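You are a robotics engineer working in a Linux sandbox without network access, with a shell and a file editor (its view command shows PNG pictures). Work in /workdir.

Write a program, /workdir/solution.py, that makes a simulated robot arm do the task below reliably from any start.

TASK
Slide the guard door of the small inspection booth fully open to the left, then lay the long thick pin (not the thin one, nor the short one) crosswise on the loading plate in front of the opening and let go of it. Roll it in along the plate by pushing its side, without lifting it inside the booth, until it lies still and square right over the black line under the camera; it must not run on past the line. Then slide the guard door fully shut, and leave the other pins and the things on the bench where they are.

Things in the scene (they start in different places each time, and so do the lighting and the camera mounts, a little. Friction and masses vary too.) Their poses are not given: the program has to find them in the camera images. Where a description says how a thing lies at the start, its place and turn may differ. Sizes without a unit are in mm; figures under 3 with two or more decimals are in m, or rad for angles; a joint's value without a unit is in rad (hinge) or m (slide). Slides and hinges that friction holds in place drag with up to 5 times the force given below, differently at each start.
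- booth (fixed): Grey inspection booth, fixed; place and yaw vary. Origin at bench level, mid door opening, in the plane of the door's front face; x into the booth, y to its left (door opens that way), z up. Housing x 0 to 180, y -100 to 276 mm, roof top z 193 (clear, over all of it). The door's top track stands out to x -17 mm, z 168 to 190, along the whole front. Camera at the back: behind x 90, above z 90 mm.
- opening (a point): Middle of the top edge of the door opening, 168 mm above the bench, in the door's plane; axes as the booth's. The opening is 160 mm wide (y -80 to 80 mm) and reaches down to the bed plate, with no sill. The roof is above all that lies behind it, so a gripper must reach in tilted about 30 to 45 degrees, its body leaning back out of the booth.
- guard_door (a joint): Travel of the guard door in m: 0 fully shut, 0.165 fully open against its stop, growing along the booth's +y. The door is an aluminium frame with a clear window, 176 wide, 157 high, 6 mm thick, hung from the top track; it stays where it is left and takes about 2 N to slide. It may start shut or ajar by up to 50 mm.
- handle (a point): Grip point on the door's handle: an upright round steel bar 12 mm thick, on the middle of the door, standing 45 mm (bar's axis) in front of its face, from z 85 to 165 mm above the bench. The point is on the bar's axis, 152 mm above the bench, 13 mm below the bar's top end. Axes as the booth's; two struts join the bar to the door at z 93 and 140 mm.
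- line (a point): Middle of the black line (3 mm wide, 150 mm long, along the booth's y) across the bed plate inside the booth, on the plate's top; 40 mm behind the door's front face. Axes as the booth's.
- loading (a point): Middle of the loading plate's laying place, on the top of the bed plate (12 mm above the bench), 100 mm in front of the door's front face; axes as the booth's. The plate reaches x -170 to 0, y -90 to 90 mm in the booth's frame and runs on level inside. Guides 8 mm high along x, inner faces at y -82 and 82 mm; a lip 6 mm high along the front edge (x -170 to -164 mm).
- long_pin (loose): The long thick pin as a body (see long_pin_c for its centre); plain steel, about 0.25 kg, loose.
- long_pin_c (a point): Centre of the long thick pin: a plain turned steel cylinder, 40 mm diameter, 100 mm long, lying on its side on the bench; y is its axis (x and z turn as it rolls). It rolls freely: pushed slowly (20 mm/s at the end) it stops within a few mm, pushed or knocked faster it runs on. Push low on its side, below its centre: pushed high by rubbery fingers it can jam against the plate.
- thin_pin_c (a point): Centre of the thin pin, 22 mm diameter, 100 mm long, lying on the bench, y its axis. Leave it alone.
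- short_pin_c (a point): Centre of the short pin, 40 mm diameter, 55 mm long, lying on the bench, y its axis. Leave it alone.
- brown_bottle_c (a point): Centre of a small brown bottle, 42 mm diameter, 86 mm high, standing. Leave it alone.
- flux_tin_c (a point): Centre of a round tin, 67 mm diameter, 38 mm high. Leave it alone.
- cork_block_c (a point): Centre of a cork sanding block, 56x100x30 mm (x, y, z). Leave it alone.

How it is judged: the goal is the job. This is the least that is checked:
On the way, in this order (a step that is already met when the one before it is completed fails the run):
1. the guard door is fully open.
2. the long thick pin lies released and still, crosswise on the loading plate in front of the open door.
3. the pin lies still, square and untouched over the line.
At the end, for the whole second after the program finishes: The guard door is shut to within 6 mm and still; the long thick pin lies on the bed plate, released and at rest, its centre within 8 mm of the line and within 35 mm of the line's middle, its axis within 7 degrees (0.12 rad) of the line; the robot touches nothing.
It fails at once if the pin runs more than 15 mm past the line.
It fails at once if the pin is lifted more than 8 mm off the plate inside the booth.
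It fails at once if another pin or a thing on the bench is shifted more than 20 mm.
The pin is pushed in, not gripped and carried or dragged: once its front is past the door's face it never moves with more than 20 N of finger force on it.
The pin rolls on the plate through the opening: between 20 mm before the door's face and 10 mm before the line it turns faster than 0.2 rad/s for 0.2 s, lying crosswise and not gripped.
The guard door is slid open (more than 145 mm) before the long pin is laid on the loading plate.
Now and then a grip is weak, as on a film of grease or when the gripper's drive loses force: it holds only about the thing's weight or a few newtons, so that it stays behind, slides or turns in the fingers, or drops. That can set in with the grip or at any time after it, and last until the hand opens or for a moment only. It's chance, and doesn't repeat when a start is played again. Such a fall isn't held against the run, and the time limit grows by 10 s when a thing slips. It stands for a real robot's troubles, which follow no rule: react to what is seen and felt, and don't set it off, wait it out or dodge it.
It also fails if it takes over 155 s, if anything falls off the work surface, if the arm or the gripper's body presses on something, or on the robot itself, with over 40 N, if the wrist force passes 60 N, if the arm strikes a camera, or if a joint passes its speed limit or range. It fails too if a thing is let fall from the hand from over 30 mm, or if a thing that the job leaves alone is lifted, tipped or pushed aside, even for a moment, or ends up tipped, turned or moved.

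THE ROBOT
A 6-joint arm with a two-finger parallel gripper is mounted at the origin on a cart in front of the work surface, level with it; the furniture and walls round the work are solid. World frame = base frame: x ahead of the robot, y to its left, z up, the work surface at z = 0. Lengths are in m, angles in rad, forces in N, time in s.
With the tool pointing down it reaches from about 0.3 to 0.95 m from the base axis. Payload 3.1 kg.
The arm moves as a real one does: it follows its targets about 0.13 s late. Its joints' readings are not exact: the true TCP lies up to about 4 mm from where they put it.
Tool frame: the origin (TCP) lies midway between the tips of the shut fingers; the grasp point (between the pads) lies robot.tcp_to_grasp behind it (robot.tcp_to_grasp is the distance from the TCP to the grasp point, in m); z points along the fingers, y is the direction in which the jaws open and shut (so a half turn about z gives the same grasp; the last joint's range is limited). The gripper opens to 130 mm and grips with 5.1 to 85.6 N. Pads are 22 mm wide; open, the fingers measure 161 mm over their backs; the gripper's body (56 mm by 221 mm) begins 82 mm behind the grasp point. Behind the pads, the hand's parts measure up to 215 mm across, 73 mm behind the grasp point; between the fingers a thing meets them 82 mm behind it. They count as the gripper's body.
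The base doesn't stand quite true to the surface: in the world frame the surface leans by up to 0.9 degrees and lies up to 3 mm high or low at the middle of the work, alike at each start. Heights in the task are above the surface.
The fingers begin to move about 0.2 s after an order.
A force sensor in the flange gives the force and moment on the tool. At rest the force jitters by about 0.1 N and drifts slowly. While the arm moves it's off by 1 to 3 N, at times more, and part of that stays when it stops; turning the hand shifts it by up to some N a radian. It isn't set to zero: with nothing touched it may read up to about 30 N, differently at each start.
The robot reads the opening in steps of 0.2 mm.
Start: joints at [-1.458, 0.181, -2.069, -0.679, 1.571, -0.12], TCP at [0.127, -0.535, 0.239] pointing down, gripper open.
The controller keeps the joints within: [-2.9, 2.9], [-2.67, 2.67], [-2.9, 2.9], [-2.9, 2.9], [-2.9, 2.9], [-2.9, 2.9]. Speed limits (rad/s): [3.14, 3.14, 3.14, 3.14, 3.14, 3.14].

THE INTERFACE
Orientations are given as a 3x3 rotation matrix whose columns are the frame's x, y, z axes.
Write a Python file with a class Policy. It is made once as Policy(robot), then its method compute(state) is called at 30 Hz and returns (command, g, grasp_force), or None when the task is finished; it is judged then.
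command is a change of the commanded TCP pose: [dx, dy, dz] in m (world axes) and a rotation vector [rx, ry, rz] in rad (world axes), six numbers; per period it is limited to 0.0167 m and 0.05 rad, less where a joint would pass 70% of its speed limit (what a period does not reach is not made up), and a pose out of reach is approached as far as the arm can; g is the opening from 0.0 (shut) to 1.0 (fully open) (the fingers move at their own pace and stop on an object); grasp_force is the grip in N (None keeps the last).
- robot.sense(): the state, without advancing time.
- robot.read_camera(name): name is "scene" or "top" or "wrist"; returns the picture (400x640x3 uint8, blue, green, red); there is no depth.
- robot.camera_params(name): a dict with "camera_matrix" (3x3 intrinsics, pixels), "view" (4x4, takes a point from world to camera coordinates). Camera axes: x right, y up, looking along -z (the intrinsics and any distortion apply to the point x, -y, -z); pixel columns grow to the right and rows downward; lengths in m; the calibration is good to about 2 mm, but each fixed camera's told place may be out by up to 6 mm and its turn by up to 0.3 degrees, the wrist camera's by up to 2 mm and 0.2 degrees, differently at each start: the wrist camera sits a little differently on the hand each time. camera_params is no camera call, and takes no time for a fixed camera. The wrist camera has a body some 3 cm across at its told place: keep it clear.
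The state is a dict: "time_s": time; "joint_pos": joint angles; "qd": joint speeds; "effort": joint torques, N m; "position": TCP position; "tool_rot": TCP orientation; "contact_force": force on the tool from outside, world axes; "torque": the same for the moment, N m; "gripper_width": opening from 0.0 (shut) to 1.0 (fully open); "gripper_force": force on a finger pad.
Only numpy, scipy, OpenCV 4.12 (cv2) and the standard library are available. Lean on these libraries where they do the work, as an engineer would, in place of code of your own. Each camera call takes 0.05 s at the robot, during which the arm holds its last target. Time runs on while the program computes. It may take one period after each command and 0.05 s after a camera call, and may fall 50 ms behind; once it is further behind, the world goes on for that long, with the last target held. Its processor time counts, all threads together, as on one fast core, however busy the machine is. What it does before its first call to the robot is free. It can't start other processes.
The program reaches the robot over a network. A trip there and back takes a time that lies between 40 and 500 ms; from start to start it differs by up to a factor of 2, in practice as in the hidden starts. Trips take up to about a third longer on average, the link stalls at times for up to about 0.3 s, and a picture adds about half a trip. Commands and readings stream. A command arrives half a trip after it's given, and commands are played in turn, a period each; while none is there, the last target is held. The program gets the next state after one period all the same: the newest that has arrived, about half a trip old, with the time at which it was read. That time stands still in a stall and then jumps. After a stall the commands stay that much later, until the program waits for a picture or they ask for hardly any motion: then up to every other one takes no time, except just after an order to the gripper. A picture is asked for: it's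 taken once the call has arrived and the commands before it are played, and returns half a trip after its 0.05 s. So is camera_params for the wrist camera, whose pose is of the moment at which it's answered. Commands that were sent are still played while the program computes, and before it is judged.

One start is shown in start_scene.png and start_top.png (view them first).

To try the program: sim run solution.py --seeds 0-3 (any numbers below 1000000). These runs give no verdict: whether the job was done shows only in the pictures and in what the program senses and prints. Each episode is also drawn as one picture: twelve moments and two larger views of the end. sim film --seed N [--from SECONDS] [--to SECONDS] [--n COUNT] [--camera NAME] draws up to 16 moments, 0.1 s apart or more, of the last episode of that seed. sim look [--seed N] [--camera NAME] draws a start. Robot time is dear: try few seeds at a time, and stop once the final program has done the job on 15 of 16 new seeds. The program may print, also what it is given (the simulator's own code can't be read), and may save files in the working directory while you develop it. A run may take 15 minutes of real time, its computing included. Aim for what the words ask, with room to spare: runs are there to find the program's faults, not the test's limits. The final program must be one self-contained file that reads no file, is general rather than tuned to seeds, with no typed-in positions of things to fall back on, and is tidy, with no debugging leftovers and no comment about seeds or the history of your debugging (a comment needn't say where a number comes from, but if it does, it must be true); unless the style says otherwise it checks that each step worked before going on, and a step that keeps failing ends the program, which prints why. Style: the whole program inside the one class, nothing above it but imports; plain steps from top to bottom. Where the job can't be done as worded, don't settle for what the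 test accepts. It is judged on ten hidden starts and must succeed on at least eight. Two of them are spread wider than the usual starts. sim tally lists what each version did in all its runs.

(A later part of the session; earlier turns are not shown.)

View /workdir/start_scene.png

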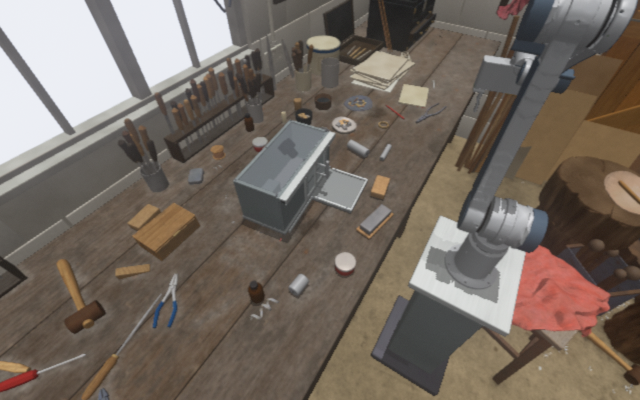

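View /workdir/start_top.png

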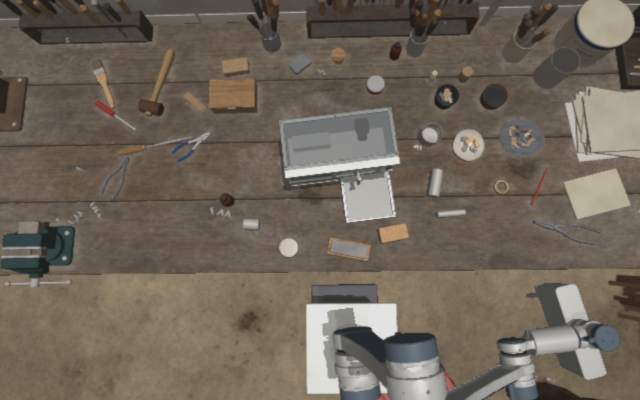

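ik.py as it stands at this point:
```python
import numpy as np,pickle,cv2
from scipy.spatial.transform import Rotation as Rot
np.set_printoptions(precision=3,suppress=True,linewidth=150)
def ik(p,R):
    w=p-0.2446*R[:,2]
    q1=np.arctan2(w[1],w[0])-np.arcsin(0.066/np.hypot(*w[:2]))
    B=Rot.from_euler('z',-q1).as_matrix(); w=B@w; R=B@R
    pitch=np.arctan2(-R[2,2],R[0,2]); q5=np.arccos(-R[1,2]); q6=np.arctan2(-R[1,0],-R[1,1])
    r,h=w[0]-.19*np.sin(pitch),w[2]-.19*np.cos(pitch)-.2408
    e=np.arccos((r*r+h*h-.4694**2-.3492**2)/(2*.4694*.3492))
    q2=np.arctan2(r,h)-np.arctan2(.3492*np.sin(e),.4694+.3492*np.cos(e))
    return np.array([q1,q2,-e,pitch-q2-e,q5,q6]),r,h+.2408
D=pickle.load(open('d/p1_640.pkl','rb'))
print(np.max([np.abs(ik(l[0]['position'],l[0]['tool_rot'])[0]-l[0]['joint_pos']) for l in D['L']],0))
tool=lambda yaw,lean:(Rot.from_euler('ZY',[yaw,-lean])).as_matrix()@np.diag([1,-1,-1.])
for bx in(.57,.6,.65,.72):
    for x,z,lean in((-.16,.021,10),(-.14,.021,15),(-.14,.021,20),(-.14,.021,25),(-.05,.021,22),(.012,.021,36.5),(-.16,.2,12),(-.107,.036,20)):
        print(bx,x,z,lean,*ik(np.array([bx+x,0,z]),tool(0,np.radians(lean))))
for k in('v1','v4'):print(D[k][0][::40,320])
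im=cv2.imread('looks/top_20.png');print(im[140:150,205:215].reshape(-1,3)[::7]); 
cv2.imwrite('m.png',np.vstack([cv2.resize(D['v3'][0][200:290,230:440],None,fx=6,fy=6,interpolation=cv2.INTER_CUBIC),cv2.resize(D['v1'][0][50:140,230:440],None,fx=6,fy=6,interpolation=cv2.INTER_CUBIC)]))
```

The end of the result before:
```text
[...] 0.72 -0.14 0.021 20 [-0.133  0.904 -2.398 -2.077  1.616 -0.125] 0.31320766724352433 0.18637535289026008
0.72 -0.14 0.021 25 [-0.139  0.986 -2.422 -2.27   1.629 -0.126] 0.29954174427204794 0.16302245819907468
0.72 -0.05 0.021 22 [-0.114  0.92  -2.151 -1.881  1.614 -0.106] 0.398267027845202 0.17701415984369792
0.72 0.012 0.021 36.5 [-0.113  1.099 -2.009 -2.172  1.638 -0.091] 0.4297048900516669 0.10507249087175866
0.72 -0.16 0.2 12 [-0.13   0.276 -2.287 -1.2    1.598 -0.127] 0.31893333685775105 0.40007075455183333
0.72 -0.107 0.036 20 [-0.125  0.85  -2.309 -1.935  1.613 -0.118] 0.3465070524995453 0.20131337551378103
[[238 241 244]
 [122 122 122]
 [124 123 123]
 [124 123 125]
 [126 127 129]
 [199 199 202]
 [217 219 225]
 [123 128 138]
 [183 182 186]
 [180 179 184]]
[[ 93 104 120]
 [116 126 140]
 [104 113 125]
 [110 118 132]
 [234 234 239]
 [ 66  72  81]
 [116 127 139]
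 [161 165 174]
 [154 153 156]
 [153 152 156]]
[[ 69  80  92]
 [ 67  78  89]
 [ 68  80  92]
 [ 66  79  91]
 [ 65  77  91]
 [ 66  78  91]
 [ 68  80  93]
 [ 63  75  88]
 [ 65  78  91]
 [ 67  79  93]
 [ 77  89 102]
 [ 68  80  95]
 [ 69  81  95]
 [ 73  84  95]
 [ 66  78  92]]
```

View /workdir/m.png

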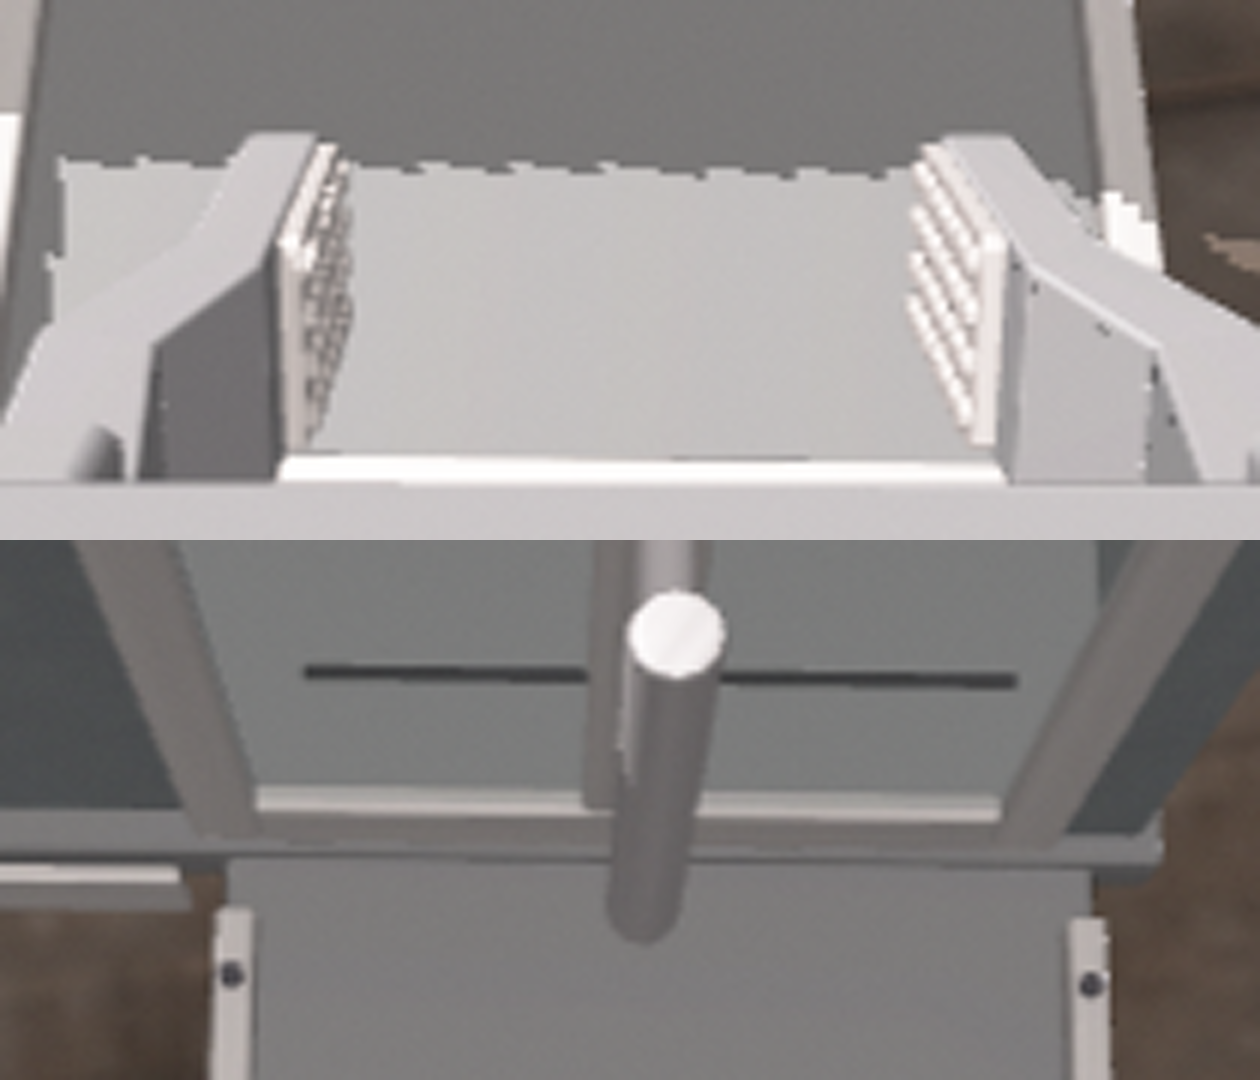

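```bash
cd /workdir; cat > solution.py <<'E'
import cv2
import numpy as np
from scipy.optimize import least_squares
from scipy.spatial.transform import Rotation, Slerp


class Policy:
    """Opens the booth, lays the long pin on the plate, rolls it to the line and shuts the booth.

    The steps are generators that yield one command per period; job() lists them in order.
    Poses are 4x4 matrices in the booth's frame, and self.booth takes that frame to the world.
    A pin's place is (x, y, yaw), with its axis along y at yaw 0. Units are m, rad, N and s.
    """

    RATE = 30
    TRIES = 4

    # Booth and pin.
    PLATE_Z = 0.012
    LINE_X = 0.040
    LAY_X = -0.100
    HANDLE_X = -0.045
    HANDLE_TOP = 0.165
    HANDLE_THICK = 0.012
    DOOR_OPEN = 0.165
    PIN_RADIUS = 0.020
    PIN_LENGTH = 0.100

    # Hand.
    JAW_RANGE = 0.130
    PAD_WIDTH = 0.022
    GRIP_FORCE = 30.0
    GRIP_DEPTH = 0.009      # how far the fingertips reach past the pin's axis
    PUSH_SPREAD = 0.060     # two fingers apart keep the pin square
    PUSH_GAP = 0.003        # between the fingertips and the plate

    # Plan views of the bench in front of the robot.
    CELL = 0.004
    PLAN_CORNER = (0.25, -0.65)
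    PLAN_SIZE = (150, 325)

    def __init__(self, robot):
        self.robot = robot
        self.booth = np.eye(4)
        self.door = 0.0
        self.opening = 1.0
        self.steps = self.job()

    def compute(self, state):
        self.state = state
        try:
            return next(self.steps, None)
        except RuntimeError as why:
            print("Stopped:", why)
            return None

    # ---------------------------------------------------------------- the job

    def job(self):
        self.start_up()
        view = self.picture("top")
        self.booth = self.spot_booth(view)
        pin = self.spot_pin(view)
        yield from self.survey()
        yield from self.slide_door(self.DOOR_OPEN)
        pin = yield from self.load_pin(pin)
        yield from self.roll_pin(pin)
        yield from self.slide_door(0.0)
        print("Done: the pin lies over the line and the door is shut.")

    def start_up(self):
        """Notes the start pose, the wrist camera's mount and the delay of the link."""
        self.home = self.target = self.tool_in_world()
        lens = self.robot.camera_params("wrist")
        trip = self.robot.sense()["time_s"] - self.state["time_s"]
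        self.lag = 1.2 * trip + 0.15
        self.wrist_lens = lens["camera_matrix"]
        self.wrist_mount = np.linalg.inv(lens["view"] @ self.home)
        body = self.grid(np.linspace(-0.028, 0.028, 3), np.linspace(-0.111, 0.111, 15), np.linspace(-0.17, -0.085, 6))
        flange = self.grid(np.linspace(-0.045, 0.045, 5), np.linspace(-0.045, 0.045, 5), [-0.2, -0.17])
        camera = self.wrist_mount[:3, 3] + self.grid(*[[-0.016, 0, 0.016]] * 3)
        fingers = self.grid([-0.011, 0.011], np.linspace(-0.08, 0.08, 11), np.linspace(-0.07, 0, 5))
        self.hand_points = np.vstack([body, flange, camera, fingers])

    def survey(self):
        """Looks at the booth's front from above the plate and updates its pose and the door's travel."""
        yield from self.travel(self.pose(-0.15, 0.02, 0.21, lean=0.26))
        for _ in range(self.TRIES):
            view = yield from self.look()
            booth = self.fit_booth(view)
            if booth is not None:
                self.booth = booth
                self.door = self.find_handle(view)
                return view
        raise RuntimeError("the wrist camera does not recognise the booth")

    def slide_door(self, goal):
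        """Slides the door by its handle until it meets its stop, and checks that it stayed there."""
        def at_handle(y, rise=0.0):
            return self.pose(self.HANDLE_X, y, self.HANDLE_TOP - 0.021 + rise)

        along = np.array([0.0, 1.0 if goal > 0 else -1.0, 0.0])
        for _ in range(self.TRIES):
            self.opening = 0.05 / self.JAW_RANGE
            yield from self.follow([at_handle(self.door, 0.045)])
            yield from self.follow([at_handle(self.door)], speed=0.08)
            if (yield from self.grip(self.HANDLE_THICK)):
                zero = self.force()

                def trouble():
                    return not self.holds(self.HANDLE_THICK) or np.linalg.norm(self.force() - zero) > 30

                if (yield from self.follow([at_handle(goal - 0.005 * along[1])], speed=0.07, stop=trouble)):
                    yield from self.feel(along, 0.012, 15.0, zero)
                yield from self.settle()
            yield from self.set_jaws(0.05)
            yield from self.follow([self.shifted(self.commanded(), z=0.05)])
            self.opening = 1.0
            yield from self.survey()
            if abs(self.door - goal) < 0.003:
                return
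            print(f"The door stands at {self.door * 1000:.0f} mm: sliding it again.")
        raise RuntimeError("the door does not reach its stop")

    def load_pin(self, pin):
        """Brings the long pin to the laying place, again if it slips, and returns where it lies."""
        reach = 0.03
        for _ in range(self.TRIES + 1):
            pin, view = yield from self.locate_pin(pin, reach)
            if self.is_laid(pin):
                return pin
            pin, laid = yield from self.fetch_pin(pin, view)
            reach = 0.03 if laid else 0.15
        raise RuntimeError("the pin cannot be laid on the loading plate")

    def is_laid(self, pin):
        return -0.01 < pin[0] - self.LAY_X < 0.04 and abs(pin[1]) < 0.015 and abs(pin[2]) < 0.05

    def locate_pin(self, guess, reach):
        """Finds the pin from above within reach of the guess, or else anew with the top camera."""
        for _ in range(2):
            self.opening = 1.0
            if self.on_plate(guess):
                view = yield from self.survey()
            else:
                rise = 0.12 + 0.8 * reach
                yield from self.travel(self.pose(*guess[:2], rise, guess[2]) @ self.pose_shift(x=-0.03))
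                view = yield from self.look()
            pin = self.find_pin(view, guess, reach)
            if pin is not None and np.hypot(*(pin - guess)[:2]) < 0.04:
                return pin, view
            if pin is None:
                yield from self.travel(np.linalg.inv(self.booth) @ self.home, speed=0.35)
                yield from self.settle()
                pin = self.spot_pin(self.picture("top"))
            guess, reach = pin, 0.03
        raise RuntimeError("the long pin is not where it was seen")

    def fetch_pin(self, pin, view):
        """Grips, carries and lays the pin. Returns where the hand last had it and whether it was laid."""
        grasp, size, lay = self.choose_grasp(pin, view)
        self.opening = (size + 0.022) / self.JAW_RANGE
        above = grasp @ self.pose_shift(z=-0.06)
        yield from self.travel(above)
        yield from self.follow([grasp], speed=0.08)

        last_held = pin
        laid = False
        if (yield from self.grip(size)):
            def slipped():
                nonlocal last_held
                if not self.holds(size):
                    return True
                last_held = np.r_[self.measured()[:2, 3], pin[2]]
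                return False

            lift = 0.105 if self.bottle_near(pin, view) else 0.055
            way = self.route(self.shifted(grasp, z=lift), self.shifted(lay, z=0.035))
            if (yield from self.follow(way, speed=0.12, stop=slipped)):
                yield from self.settle()
                zero = self.force()
                yield from self.follow([self.shifted(lay, z=0.006)], speed=0.025,
                                       stop=lambda: slipped() or self.force()[2] - zero[2] > 6)
                if not slipped():
                    laid = yield from self.feel(np.array([0, 0, -1.0]), 0.014, 4.0, zero)
        if not laid:
            print("The pin slipped in the fingers: looking for it.")
        yield from self.settle()
        yield from self.set_jaws(size + 0.014)
        yield from self.follow([self.commanded() @ self.pose_shift(z=-0.05)], speed=0.12)
        return last_held, laid

    def choose_grasp(self, pin, view):
        """Picks the grip with the most room round the fingers, by the pin's flat ends if it can.

        Returns the grasp pose, the width gripped and the pose in which that grip lays the pin.
        """
        room = self.room_map(pin, view)
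        deeper = self.pose_shift(z=self.GRIP_DEPTH)
        centre = (*pin[:2], self.pin_height(pin))
        laid = (self.LAY_X, 0.0, self.PLATE_Z + self.PIN_RADIUS)
        options = []
        for quarter in range(-2, 3):
            yaw = pin[2] + quarter * np.pi / 2
            by_ends = quarter % 2 == 0
            size = self.PIN_LENGTH if by_ends else 2 * self.PIN_RADIUS
            lay = self.pose(*laid) if by_ends else self.pose(*laid, lean=0.35) @ self.pose_turn(-np.sign(yaw) * np.pi / 2)
            across = size / 2 + np.linspace(0.008, 0.027, 4)
            prints = self.grid([-0.011, 0, 0.011], np.r_[across, -across], [0])
            for lean in (0.0, 0.3, -0.3, 0.55) if by_ends else (0.0,):
                grasp = self.pose(*centre, yaw, lean) @ deeper
                if abs(yaw) < 2.2 and self.clearance(grasp) > 0.012 and self.reachable(grasp):
                    merit = min(room(self.apply(grasp, prints)), 0.015) + 0.004 * by_ends - 0.01 * abs(lean) - 0.001 * abs(yaw)
                    options.append((merit, grasp, size, lay @ deeper))
        if not options:
            raise RuntimeError("the pin lies where the hand cannot grip it")
        return max(options, key=lambda option: option[0])[1:]

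    def roll_pin(self, pin):
        """Rolls the pin in with the fingertips, stopping short of the line to measure what is left."""
        at, y = pin[0] - 0.008, pin[1]
        self.opening = self.PUSH_SPREAD / self.JAW_RANGE
        start = self.push_pose(at, y, self.PLATE_Z)
        yield from self.travel(self.shifted(start, z=0.055))
        yield from self.follow([self.shifted(start, z=0.004)], speed=0.06)
        yield from self.settle()
        if not (yield from self.feel(np.array([0, 0, -1.0]), 0.016, 3.0, self.force())):
            raise RuntimeError("the fingertips do not find the plate")
        floor = self.PLATE_Z + self.touched[2, 3] - start[2, 3] + self.PUSH_GAP
        yield from self.follow([self.push_pose(at, y, floor)])
        yield from self.settle()
        zero = self.force()

        def push(x_from, x_to, speed):
            way = [self.push_pose(x, y, floor) for x in np.linspace(x_from, x_to, 12)]
            if not (yield from self.follow(way, speed, stop=lambda: np.linalg.norm(self.force() - zero) > 15)):
                yield from self.follow([self.shifted(self.measured(), x=-0.01, z=0.003)])
                raise RuntimeError("the pin or the hand jams on the way in")

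        stages = ((pin[0] + 0.005, 0.010), (self.LINE_X - 0.03, 0.020), (self.LINE_X - 0.010, 0.010))
        for goal, speed in stages:
            yield from push(at, goal, speed)
            at = goal
        for _ in range(self.TRIES):
            view = yield from self.look()
            pin = self.find_pin(view, np.array([at, y, 0.0]), 0.02)
            if pin is None:
                raise RuntimeError("the pin is not seen in front of the fingers")
            left = self.find_line(view) - pin[0]
            if left < 0.002:
                break
            goal = min(at + left - 0.0005, self.LINE_X + 0.008)
            yield from push(at, goal, 0.006)
            at = goal

        yield from self.follow([self.push_pose(x, y, floor + 0.003) for x in np.linspace(at - 0.005, -0.07, 8)], speed=0.07)
        view = yield from self.survey()
        pin = self.find_pin(view, pin, 0.02)
        if pin is None or abs(self.find_line(view) - pin[0]) > 0.008 or abs(pin[1]) > 0.035 or abs(pin[2]) > 0.12:
            raise RuntimeError("the pin does not lie square over the line")

    def push_pose(self, pin_x, y, floor):
        """The hand's pose that touches a pin at pin_x below its axis, just clear of the plate.

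        The hand leans no more than the door's track demands, as more lean raises the contact
        on the pin and brings the arm's wrist down to the bench.
        """
        lean = np.interp(pin_x, [-0.11, -0.03, self.LINE_X], [0.28, 0.38, 0.64])
        corner_z = self.PUSH_GAP + self.PAD_WIDTH * np.sin(lean)
        below = min(lean, np.arcsin(1 - corner_z / self.PIN_RADIUS))
        contact_z = self.PIN_RADIUS * (1 - np.sin(below))
        corner_x = pin_x - self.PIN_RADIUS * np.cos(below) + (contact_z - corner_z) * np.tan(lean)
        return self.pose(corner_x, y, floor + corner_z, lean=lean) @ self.pose_shift(x=-self.PAD_WIDTH / 2)

    # ---------------------------------------------------------------- moving and feeling

    def command(self, target):
        """One period's command towards a world pose."""
        turn = Rotation.from_matrix(target[:3, :3] @ self.target[:3, :3].T).as_rotvec()
        change = np.r_[target[:3, 3] - self.target[:3, 3], turn]
        self.target = target
        return change, self.opening, self.GRIP_FORCE

    def wait(self, seconds):
        for _ in range(round(seconds * self.RATE)):
            yield self.command(self.target)

    def settle(self):
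        """Waits until the readings show the arm at rest after the last command."""
        yield from self.wait(self.lag + 0.1)
        for _ in range(self.RATE):
            if np.abs(self.state["qd"]).max() < 0.015:
                return
            yield self.command(self.target)

    def follow(self, way, speed=0.25, stop=None):
        """Moves smoothly through the poses. Returns False if stop() ended the move early."""
        poses = np.array([self.target] + [self.booth @ pose for pose in way])
        turns = Slerp(np.arange(len(poses)), Rotation.from_matrix(poses[:, :3, :3]))

        def at(marks):
            out = np.tile(np.eye(4), (len(marks), 1, 1))
            out[:, :3, :3] = turns(np.clip(marks, 0, len(way))).as_matrix()
            out[:, :3, 3] = np.array([np.interp(marks, np.arange(len(poses)), c) for c in poses[:, :3, 3].T]).T
            return out

        marks = np.linspace(0, len(way), len(way) * (1 + 12 // len(way)) + 1)
        samples = at(marks)
        lengths = np.linalg.norm(np.diff(samples[:, :3, 3], axis=0), axis=1)
        swings = np.abs(np.diff([self.joints(sample) for sample in samples], axis=0)).max(axis=1)
        times = np.r_[0, np.cumsum(np.maximum(lengths / speed, swings / 1.1) + 1e-6)]
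        clock = np.linspace(0, times[-1], int(times[-1] * self.RATE) + 2)
        ease = np.hanning(17)
        clock = np.convolve(np.pad(clock, len(ease) - 2, "edge"), ease / ease.sum(), "valid")
        for target in at(np.interp(clock, times, marks)):
            if stop and stop():
                return False
            yield self.command(target)
        return True

    def travel(self, goal, speed=0.25):
        yield from self.follow(self.route(self.commanded(), goal), speed)

    def route(self, start, goal):
        """A straight way between two poses, drawn back wherever the hand would come near the booth."""
        shares = np.linspace(0, 1, 12)
        turns = Slerp([0, 1], Rotation.from_matrix([start[:3, :3], goal[:3, :3]]))(shares).as_matrix()
        margin = min(0.02, self.clearance(start), self.clearance(goal))
        way = [start]
        for share, turn in zip(shares[1:], turns[1:]):
            pose = start + share * (goal - start)
            pose[:3, :3] = turn
            while self.clearance(pose) < margin - 0.001:
                pose = self.shifted(pose, x=-0.003)
            way.append(pose)
        return way

    def feel(self, direction, distance, threshold, zero):
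        """Creeps until something pushes back, then stays where it did. Returns whether it was met.

        The command leads the measured pose by 2.5 mm at most, which bounds the overshoot
        whatever the link's delay.
        """
        start, gone = self.commanded(), 0.0
        for _ in range(8 * self.RATE):
            if (zero - self.force()) @ direction > threshold:
                self.touched = self.measured()
                gone = (self.touched - start)[:3, 3] @ direction
                yield from self.follow([self.shifted(start, *(gone * direction))])
                return True
            reached = (self.measured() - start)[:3, 3] @ direction
            if reached > distance:
                break
            if gone < reached + 0.0025:
                gone += 0.006 / self.RATE
            yield self.command(self.booth @ self.shifted(start, *(gone * direction)))
        return False

    def set_jaws(self, width):
        """Orders an opening and waits until the fingers have stopped."""
        self.opening = width / self.JAW_RANGE
        yield from self.wait(self.lag + 0.2)
        for _ in range(10):
            before = self.state
            yield from self.wait(0.15)
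            fresh = self.state["time_s"] > before["time_s"] + 0.05
            if fresh and abs(self.state["gripper_width"] - before["gripper_width"]) < 0.003:
                return

    def grip(self, size):
        yield from self.wait(0.2)
        yield from self.set_jaws(0.0)
        return self.holds(size) and self.state["gripper_force"] > 0.3 * self.GRIP_FORCE

    def holds(self, size):
        return abs(self.state["gripper_width"] * self.JAW_RANGE - size) < 0.004

    def force(self):
        return self.state["contact_force"] @ self.booth[:3, :3]

    # ---------------------------------------------------------------- geometry

    def tool_in_world(self):
        pose = np.eye(4)
        pose[:3, :3], pose[:3, 3] = self.state["tool_rot"], self.state["position"]
        return pose

    def measured(self):
        return np.linalg.solve(self.booth, self.tool_in_world())

    def commanded(self):
        return np.linalg.solve(self.booth, self.target)

    def pose(self, x, y, z, yaw=0.0, lean=0.0):
        """The hand pointing down, its camera side towards yaw and its body leaning the other way."""
        return self.frame((x, y, z), Rotation.from_euler("ZYX", [yaw, -lean, np.pi]))

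    def pose_shift(self, x=0.0, y=0.0, z=0.0):
        return self.frame((x, y, z), Rotation.identity())

    def pose_turn(self, angle):
        return self.frame((0, 0, 0), Rotation.from_euler("z", angle))

    def shifted(self, pose, x=0.0, y=0.0, z=0.0):
        return self.pose_shift(x, y, z) @ pose

    @staticmethod
    def frame(place, rotation):
        pose = np.eye(4)
        pose[:3, :3], pose[:3, 3] = rotation.as_matrix(), place
        return pose

    @staticmethod
    def apply(matrix, points):
        return points @ matrix[:3, :3].T + matrix[:3, 3]

    @staticmethod
    def grid(*axes):
        return np.stack(np.meshgrid(*axes, indexing="ij"), -1).reshape(-1, len(axes))

    def on_plate(self, pin):
        return (np.abs(pin[..., 1]) < 0.09) & (pin[..., 0] > -0.17)

    def pin_height(self, pin):
        return self.PIN_RADIUS + self.PLATE_Z * self.on_plate(pin)

    def clearance(self, pose):
        """The hand's distance from the housing, the door's track and the handle."""
        low = np.array([[0, -0.1, 0], [-0.017, -0.1, 0.168], [-0.051, self.door - 0.01, 0.085]])
        high = np.array([[0.18, 0.276, 0.193], [0, 0.276, 0.19], [0, self.door + 0.01, self.HANDLE_TOP]])
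        points = self.apply(pose, self.hand_points)[:, None]
        return np.linalg.norm(points - np.clip(points, low, high), axis=2).min()

    def reachable(self, pose):
        return np.abs(self.joints(self.booth @ pose)).max() < 2.85

    @staticmethod
    def joints(pose):
        """The joint angles for a world pose; the link lengths were fitted to the arm's readings."""
        shoulder, offset, upper, fore, wrist_link, tool = 0.2408, 0.066, 0.4694, 0.3492, 0.19, 0.2446
        wrist = pose[:3, 3] - tool * pose[:3, 2]
        base = np.arctan2(wrist[1], wrist[0]) - np.arcsin(offset / np.hypot(*wrist[:2]))
        ahead, left = np.array([np.cos(base), np.sin(base), 0]), np.array([-np.sin(base), np.cos(base), 0])
        pitch = np.arctan2(-pose[2, 2], ahead @ pose[:3, 2])
        out, up = ahead @ wrist - wrist_link * np.sin(pitch), wrist[2] - wrist_link * np.cos(pitch) - shoulder
        elbow = np.arccos(np.clip((out ** 2 + up ** 2 - upper ** 2 - fore ** 2) / (2 * upper * fore), -1, 1))
        lift = np.arctan2(out, up) - np.arctan2(fore * np.sin(elbow), upper + fore * np.cos(elbow))
        side = -left @ pose[:3, :3]
        return np.array([base, lift, -elbow, pitch - lift - elbow, np.arccos(side[2]), np.arctan2(side[0], side[1])])

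    # ---------------------------------------------------------------- seeing

    def look(self):
        """Takes a wrist picture at rest, and drops any drift between the command and the arm."""
        yield from self.wait(0.6)
        view = self.picture("wrist")
        self.target = self.tool_in_world()
        return view

    def picture(self, name):
        """A picture with its projection from the world and the place it was taken from.

        Its two layers are the log of the blue light and the log of blue over red, in which
        steel stands out from the brown bench in light and shadow alike.
        """
        image = self.robot.read_camera(name).astype(np.float32) + 10
        self.state = self.robot.sense()
        if name == "wrist":
            lens, camera = self.wrist_lens, self.tool_in_world() @ self.wrist_mount
        else:
            params = self.robot.camera_params(name)
            lens, camera = params["camera_matrix"], np.linalg.inv(params["view"])
        image = cv2.GaussianBlur(image, (0, 0), 0.6)
        layers = np.dstack([np.log(image[..., 0]), 2 * np.log(image[..., 0] / image[..., 2])])
        return {"layers": layers, "projection": lens @ np.diag([1, -1, -1]) @ np.linalg.inv(camera)[:3], "eye": camera[:3, 3]}

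    def pixels(self, view, points, frame):
        spots = self.apply(view["projection"] @ frame, points)
        return spots[..., :2] / spots[..., 2:]

    def sample(self, view, points, frame=None):
        """The layers at a table of points, given in the booth's frame unless another is named."""
        spots = self.pixels(view, points, self.booth if frame is None else frame).astype(np.float32)
        return cv2.remap(view["layers"], spots, None, cv2.INTER_LINEAR, borderMode=cv2.BORDER_REPLICATE)

    def plan_view(self, view, z):
        """How steel-like the world looks on a level grid at height z."""
        cells = self.grid(*map(np.arange, self.PLAN_SIZE), [0]) * self.CELL + (*self.PLAN_CORNER, z)
        return self.sample(view, cells.reshape(*self.PLAN_SIZE, 3), np.eye(4)).sum(axis=2)

    def box_mean(self, plan, yaw, x0, x1, y0, y1):
        """For each cell, the mean over a box placed there and turned by yaw."""
        n = int(np.hypot(max(-x0, x1), max(-y0, y1)) / self.CELL) + 2
        x, y = np.mgrid[-n:n + 1, -n:n + 1] * self.CELL
        u, v = np.cos(yaw) * x + np.sin(yaw) * y, np.cos(yaw) * y - np.sin(yaw) * x
        kernel = np.clip(np.minimum(u - x0, x1 - u) / self.CELL + 0.5, 0, 1)
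        kernel *= np.clip(np.minimum(v - y0, y1 - v) / self.CELL + 0.5, 0, 1)
        return cv2.filter2D(plan, -1, (kernel / kernel.sum()).astype(np.float32))

    def best_place(self, score, yaws):
        """The best value of score(yaw) over the plan view, with its world place and yaw."""
        scores = np.array([score(yaw) for yaw in yaws])
        k, *cell = np.unravel_index(scores.argmax(), scores.shape)
        return scores.max(), np.r_[self.PLAN_CORNER + np.array(cell) * self.CELL, 0], yaws[k]

    def spot_booth(self, view):
        """The booth's rough pose, from its bright top track and the rim of the loading plate."""
        low, high = self.plan_view(view, 0.018), self.plan_view(view, 0.19)
        rims = (((-0.17, -0.02, 0.082, 0.09), (-0.17, -0.02, 0.095, 0.11)),
                ((-0.17, -0.02, -0.09, -0.082), (-0.17, -0.02, -0.11, -0.095)),
                ((-0.17, -0.164, -0.09, 0.09), (-0.19, -0.175, -0.09, 0.09)))

        def score(yaw):
            track, before, behind = (self.box_mean(high, yaw, *x, -0.1, 0.276)
                                     for x in ((-0.015, 0.005), (-0.035, -0.02), (0.03, 0.05)))
            rim = sum(self.box_mean(low, yaw, *on) - self.box_mean(low, yaw, *off) for on, off in rims)
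            return rim + track - np.maximum(before, behind)

        best, place, yaw = self.best_place(score, np.radians(np.arange(-30, 31, 2.0)))
        if best < 1.0:
            raise RuntimeError("the top camera does not see the booth")
        return self.frame(place, Rotation.from_euler("z", yaw))

    def spot_pin(self, view):
        """The long pin's rough place: steel all over a box of its size, and bench all round it."""
        plan = self.plan_view(view, 0.025)
        inside = [(*x, *y) for x in ((-0.017, -0.008), (0.008, 0.017))
                  for y in ((-0.046, -0.025), (-0.025, 0.025), (0.025, 0.046))]
        outside = [(-0.034, -0.025, -0.05, 0.05), (0.025, 0.034, -0.05, 0.05),
                   (-0.02, 0.02, 0.056, 0.066), (-0.02, 0.02, -0.066, -0.056)]

        def score(yaw):
            return (np.min([self.box_mean(plan, yaw, *box) for box in inside], axis=0)
                    - np.max([self.box_mean(plan, yaw, *box) for box in outside], axis=0))

        best, place, yaw = self.best_place(score, np.radians(np.arange(-90, 90, 7.5)))
        if best < 0.35:
            raise RuntimeError("the top camera does not see the long pin")
        x, y, _ = self.apply(np.linalg.inv(self.booth), place)
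        return np.array([x, y, yaw - np.arctan2(self.booth[1, 0], self.booth[0, 0])])

    def fit_booth(self, view):
        """The booth's pose from the edges of the plate, the track and the line, or None."""
        edges = (((-0.165, 0.09, 0.02), (-0.02, 0.09, 0.02), (0, -1, 0)),       # from, to, brighter side
                 ((-0.165, -0.09, 0.02), (-0.02, -0.09, 0.02), (0, 1, 0)),
                 ((-0.17, -0.08, 0.018), (-0.17, 0.08, 0.018), (1, 0, 0)),
                 ((-0.017, -0.09, 0.19), (-0.017, 0.2, 0.19), (1, 0, 0)),
                 ((0.0385, -0.07, 0.012), (0.0385, 0.07, 0.012), (-1, 0, 0)),
                 ((0.0415, -0.07, 0.012), (0.0415, 0.07, 0.012), (1, 0, 0)))
        count = 24
        points = np.vstack([np.linspace(a, b, count) for a, b, _ in edges])
        normals = np.repeat([edge[2] for edge in edges], count, axis=0)

        def moved(change):
            return self.booth @ self.frame(change[:3], Rotation.from_rotvec(change[3:]))

        # Coarse: slide and turn the edges until they all have their brighter side right.
        shifts = self.grid(*[np.arange(-0.024, 0.025, 0.002)] * 2, [0])
        best = (-np.inf,)
        for yaw in np.radians(np.arange(-3, 3.1, 0.75)):
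            frame = moved(np.r_[0, 0, 0, 0, 0, yaw])
            bright, dark = (self.sample(view, points + shifts[:, None] + gap * normals, frame) for gap in (0.002, -0.002))
            scores = np.tanh((bright - dark).sum(axis=2) / 0.3)[:, :4 * count].sum(axis=1)
            best = max(best, (scores.max(), *shifts[scores.argmax()], 0, 0, yaw))
        change = np.array(best[1:])

        # Fine: find each edge point along its normal and fit all six freedoms to them.
        for span in (0.006, 0.003, 0.002):
            offsets = np.linspace(-span, span, 41)
            lines = points[:, None] + offsets[:, None] * normals[:, None]
            light = np.exp(self.sample(view, lines, moved(change))[..., 0])
            slopes = np.clip(np.gradient(light, offsets, axis=1), 0, None)
            weights = np.clip(slopes - 0.6 * slopes.max(axis=1, keepdims=True), 0, None) + 1e-9
            found = points + (weights @ offsets / weights.sum(axis=1))[:, None] * normals
            seen = slopes.max(axis=1) > 4000
            spots = self.pixels(view, found, moved(change))
            runs = self.pixels(view, found + 0.001 * np.cross(normals, (0, 0, 1)), moved(change)) - spots
            across = runs[:, ::-1] * (1, -1) / np.linalg.norm(runs, axis=1, keepdims=True)

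            def misses(change):
                booth = moved(change)
                miss = ((self.pixels(view, points, booth) - spots) * across).sum(axis=1)
                return np.r_[miss * seen, booth[2, :2] * 30]

            fit = least_squares(misses, change, loss="cauchy", f_scale=0.4, x_scale=0.01)
            change = fit.x
        good = (seen & (np.abs(fit.fun[:-2]) < 1)).reshape(len(edges), count).mean(axis=1)
        return moved(change) if good[:3].min() > 0.3 and good.mean() > 0.5 else None

    def find_handle(self, view):
        """The door's travel, from the round top end of the handle."""
        angles = np.linspace(0, 2 * np.pi, 24, endpoint=False)
        ring = np.c_[np.cos(angles), np.sin(angles), 0 * angles]
        tops = self.grid(self.HANDLE_X + np.arange(-0.003, 0.0031, 0.0005), np.arange(-0.01, 0.175, 0.0004), [self.HANDLE_TOP])
        inner, outer = (self.sample(view, tops[:, None] + radius * ring)[..., 0] for radius in (0.0052, 0.0068))
        scores = np.tanh((inner - outer) / 0.3).mean(axis=1)
        if scores.max() < 0.3:
            raise RuntimeError("the door's handle is not seen")
        return tops[scores.argmax(), 1]

    def find_line(self, view):
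        """The line's x in this picture, from its two ends, which the pin does not hide."""
        xs = self.LINE_X + np.arange(-0.012, 0.012, 0.0002)
        ys = np.r_[np.linspace(-0.07, -0.058, 7), np.linspace(0.058, 0.07, 7)]
        light = self.sample(view, self.grid(xs, ys, [self.PLATE_Z]).reshape(len(xs), len(ys), 3))[..., 0].mean(axis=1)
        darkness = np.clip((np.median(light) + light.min()) / 2 - light, 0, None)
        if darkness.max() < 0.05:
            raise RuntimeError("the line is not seen")
        return darkness @ xs / darkness.sum()

    def find_pin(self, view, guess, reach):
        """The long pin's place within reach of the guess, by fitting its outline, or None."""
        pin = guess
        for step, count, turn, turns in ((0.003, round(reach / 0.003), 0.12, 13), (0.0012, 4, 0.03, 4), (0.0003, 4, 0.007, 4)):
            places = pin[:2] + step * self.grid(*[np.arange(-count, count + 1)] * 2)
            yaws = pin[2] + turn * np.arange(-turns, turns + 1)
            scores = np.array([self.outline_score(view, places, yaw, max(step, 0.001)) for yaw in yaws])
            k, i = np.unravel_index(scores.argmax(), scores.shape)
            pin = np.r_[places[i], (yaws[k] + np.pi / 2) % np.pi - np.pi / 2]
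        return pin if scores.max() > 0.25 else None

    def outline_score(self, view, places, yaw, gap):
        """The contrast across the outline of a pin at each place; high only if all its parts show."""
        centres = np.c_[places, self.pin_height(places)][:, None]
        axis = np.array([-np.sin(yaw), np.cos(yaw), 0])
        sight = self.apply(np.linalg.inv(self.booth), view["eye"]) - centres
        along = (sight @ axis)[..., None]
        up = sight - along * axis
        up /= np.linalg.norm(up, axis=2, keepdims=True)
        side = np.cross(axis, up)
        half, arc = self.PIN_LENGTH / 2, np.linspace(-0.9, 0.9, 6)[:, None]
        parts = []
        for sign in (1, -1):
            for run in (np.linspace(0.1, 0.88, 6)[:, None], np.linspace(-0.88, -0.1, 6)[:, None]):
                parts.append((centres + sign * self.PIN_RADIUS * side + run * half * axis, sign * side))
            rim = np.sign(half - sign * along) * np.cos(arc) * up + np.sin(arc) * side
            parts.append((centres + sign * half * axis + (self.PIN_RADIUS - 0.001) * rim, sign * axis))
        contrasts = [np.linalg.norm(self.sample(view, points + gap * out) - self.sample(view, points - gap * out), axis=2)
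                     for points, out in parts]
        return np.exp(np.log(np.tanh(np.array(contrasts) / 0.4).mean(axis=2) + 0.01).mean(axis=0))

    def surroundings(self, pin, view):
        """A grid round the pin, and how its layers differ from those of the bare bench."""
        steps = np.arange(-0.11, 0.111, 0.002)
        points = self.grid(pin[0] + steps, pin[1] + steps, [self.PIN_RADIUS]).reshape(len(steps), len(steps), 3)
        layers = cv2.GaussianBlur(self.sample(view, points), (0, 0), 1)
        return points, layers - np.median(layers, axis=(0, 1))

    def room_map(self, pin, view):
        """A function that gives the least distance from some points to the pin's neighbours."""
        points, layers = self.surroundings(pin, view)
        own = np.abs(self.apply(np.linalg.inv(self.pose(*pin[:2], 0, pin[2])), points))
        things = (layers[..., 1] > 0.25) | (layers[..., 1] < -0.35)
        things &= (own[..., 0] > self.PIN_RADIUS + 0.005) | (own[..., 1] > self.PIN_LENGTH / 2 + 0.008)
        things = cv2.morphologyEx(things.astype(np.uint8), cv2.MORPH_OPEN, np.ones((3, 3))) > 0
        others = points[things & ~self.on_plate(points)][:, :2]
        return lambda prints: np.linalg.norm(prints[:, None, :2] - others, axis=2).min(initial=1.0)

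    def bottle_near(self, pin, view):
        """Whether the brown bottle, which is taller than the other things, stands close to the pin."""
        _, layers = self.surroundings(pin, view)
        return np.count_nonzero((layers[..., 0] < -0.5) & (layers[..., 1] < -0.5)) > 40
E
cat > off.py <<'E'
import numpy as np,pickle,cv2,time,sys
from solution import Policy
from scipy.spatial.transform import Rotation as Rot
np.set_printoptions(precision=4,suppress=True,linewidth=150)
D=pickle.load(open('d/p1_640.pkl','rb'))
class R:
    def camera_params(s,n): return D['wp'][0] if n=='wrist' else D['top'][1]
    def sense(s): return s.st
    def read_camera(s,n): return s.im
r=R(); r.st=D['wp'][1]; p=Policy(r); p.state=r.st; p.start_up()
r.im=D['top'][0]; t=time.process_time(); v=p.picture('top'); p.booth=p.spot_booth(v); pin=p.spot_pin(v); print(p.booth,pin,time.process_time()-t)
r.im,r.st=D['v1']; v=p.picture('wrist'); t=time.process_time(); b=p.fit_booth(v); print(b,time.process_time()-t); p.booth=b
print(p.find_handle(v),p.find_line(v))
for k in('v2','v3'):
    r.im,r.st=D[k]; v=p.picture('wrist'); print(p.find_handle(v)); 
print(p.find_line(v))
r.im,r.st=D['v4']; v=p.picture('wrist')
for reach in(.03,.15):
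    t=time.process_time(); q=p.find_pin(v,pin,reach); print(q,time.process_time()-t,p.outline_score(v,q[None,:2],q[2],.001))
print(p.choose_grasp(q,v),p.bottle_near(q,v))
for x in np.arange(-.11,.05,.01):
    P=p.push_pose(x,0,.012); p.door=.165; print(round(x,3),P[:3,3],round(p.clearance(P),4),p.joints(p.booth@P))
E
python3 off.py
```

```text
[[ 0.9848  0.1736  0.      0.638 ]
 [-0.1736  0.9848 -0.      0.022 ]
 [-0.      0.      1.      0.    ]
 [ 0.      0.      0.      1.    ]] [-0.2715  0.2039  1.4835] 1.134449437
[[ 0.9885  0.1509  0.0072  0.6476]
 [-0.1509  0.9885 -0.0015  0.0239]
 [-0.0074  0.0003  1.     -0.0018]
 [ 0.      0.      0.      1.    ]] 0.06965822700000013
0.006799999999999971 0.04001199273739068
0.005999999999999972
0.00639999999999997
0.037260551356839235
[-0.2703  0.2048  1.4675] 0.0575852720000003 [0.857]
[-0.2703  0.2048  1.4675] 1.1228987519999998 [0.857]
(array([[ 0.9947, -0.1031, -0.    , -0.2703],
       [-0.1031, -0.9947, -0.    ,  0.2048],
       [-0.    ,  0.    , -1.    ,  0.011 ],
       [ 0.    ,  0.    ,  0.    ,  1.    ]]), 0.04, array([[ 0.    , -0.9394,  0.3429, -0.0969],
       [-1.    , -0.    , -0.    , -0.    ],
       [ 0.    , -0.3429, -0.9394,  0.0235],
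       [ 0.    ,  0.    ,  0.    ,  1.    ]])) False
-0.11 [-0.1382  0.      0.018 ] 0.088 [-0.0257  0.8927 -2.5521 -2.1446  1.5373  0.1213]
-0.1 [-0.1282  0.      0.0182] 0.0803 [-0.0276  0.8955 -2.5291 -2.137   1.5364  0.119 ]
-0.09 [-0.1182 -0.      0.0183] 0.0726 [-0.0296  0.8989 -2.5061 -2.1298  1.5354  0.1167]
-0.08 [-0.1082  0.      0.0184] 0.0649 [-0.0314  0.9028 -2.483  -2.1231  1.5346  0.1145]
-0.07 [-0.0982  0.      0.0186] 0.0573 [-0.0332  0.9072 -2.4598 -2.1168  1.5337  0.1123]
-0.06 [-0.0882  0.      0.0187] 0.0497 [-0.035   0.9121 -2.4364 -2.1108  1.5329  0.1102]
-0.05 [-0.0782  0.      0.0188] 0.0422 [-0.0367  0.9173 -2.413  -2.1051  1.5321  0.1081]
-0.04 [-0.0682  0.      0.019 ] 0.0348 [-0.0383  0.923  -2.3893 -2.0996  1.5313  0.1061]
-0.03 [-0.0582  0.      0.0191] 0.0276 [-0.0399  0.929  -2.3656 -2.0944  1.5306  0.1041]
-0.02 [-0.0483  0.      0.0195] 0.025 [-0.0403  0.9559 -2.3483 -2.1409  1.5269  0.1022]
-0.01 [-0.0385 -0.      0.0198] 0.0225 [-0.0406  0.9825 -2.3292 -2.1855  1.5233  0.1002]
-0.0 [-0.0286  0.      0.0202] 0.0189 [-0.041   1.0089 -2.3081 -2.2279  1.5198  0.0981]
0.01 [-0.0186  0.      0.0205] 0.0091 [-0.0414  1.035  -2.2851 -2.268   1.5164  0.0957]
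0.02 [-0.0086  0.      0.0209] 0.0 [-0.0419  1.0608 -2.2601 -2.3058  1.5131  0.0932]
0.03 [0.0015 0.     0.0212] 0.0 [-0.0424  1.0863 -2.2331 -2.3414  1.51    0.0906]
0.04 [0.0116 0.     0.0216] 0.0 [-0.043   1.1115 -2.2042 -2.3747  1.507   0.0878]
```

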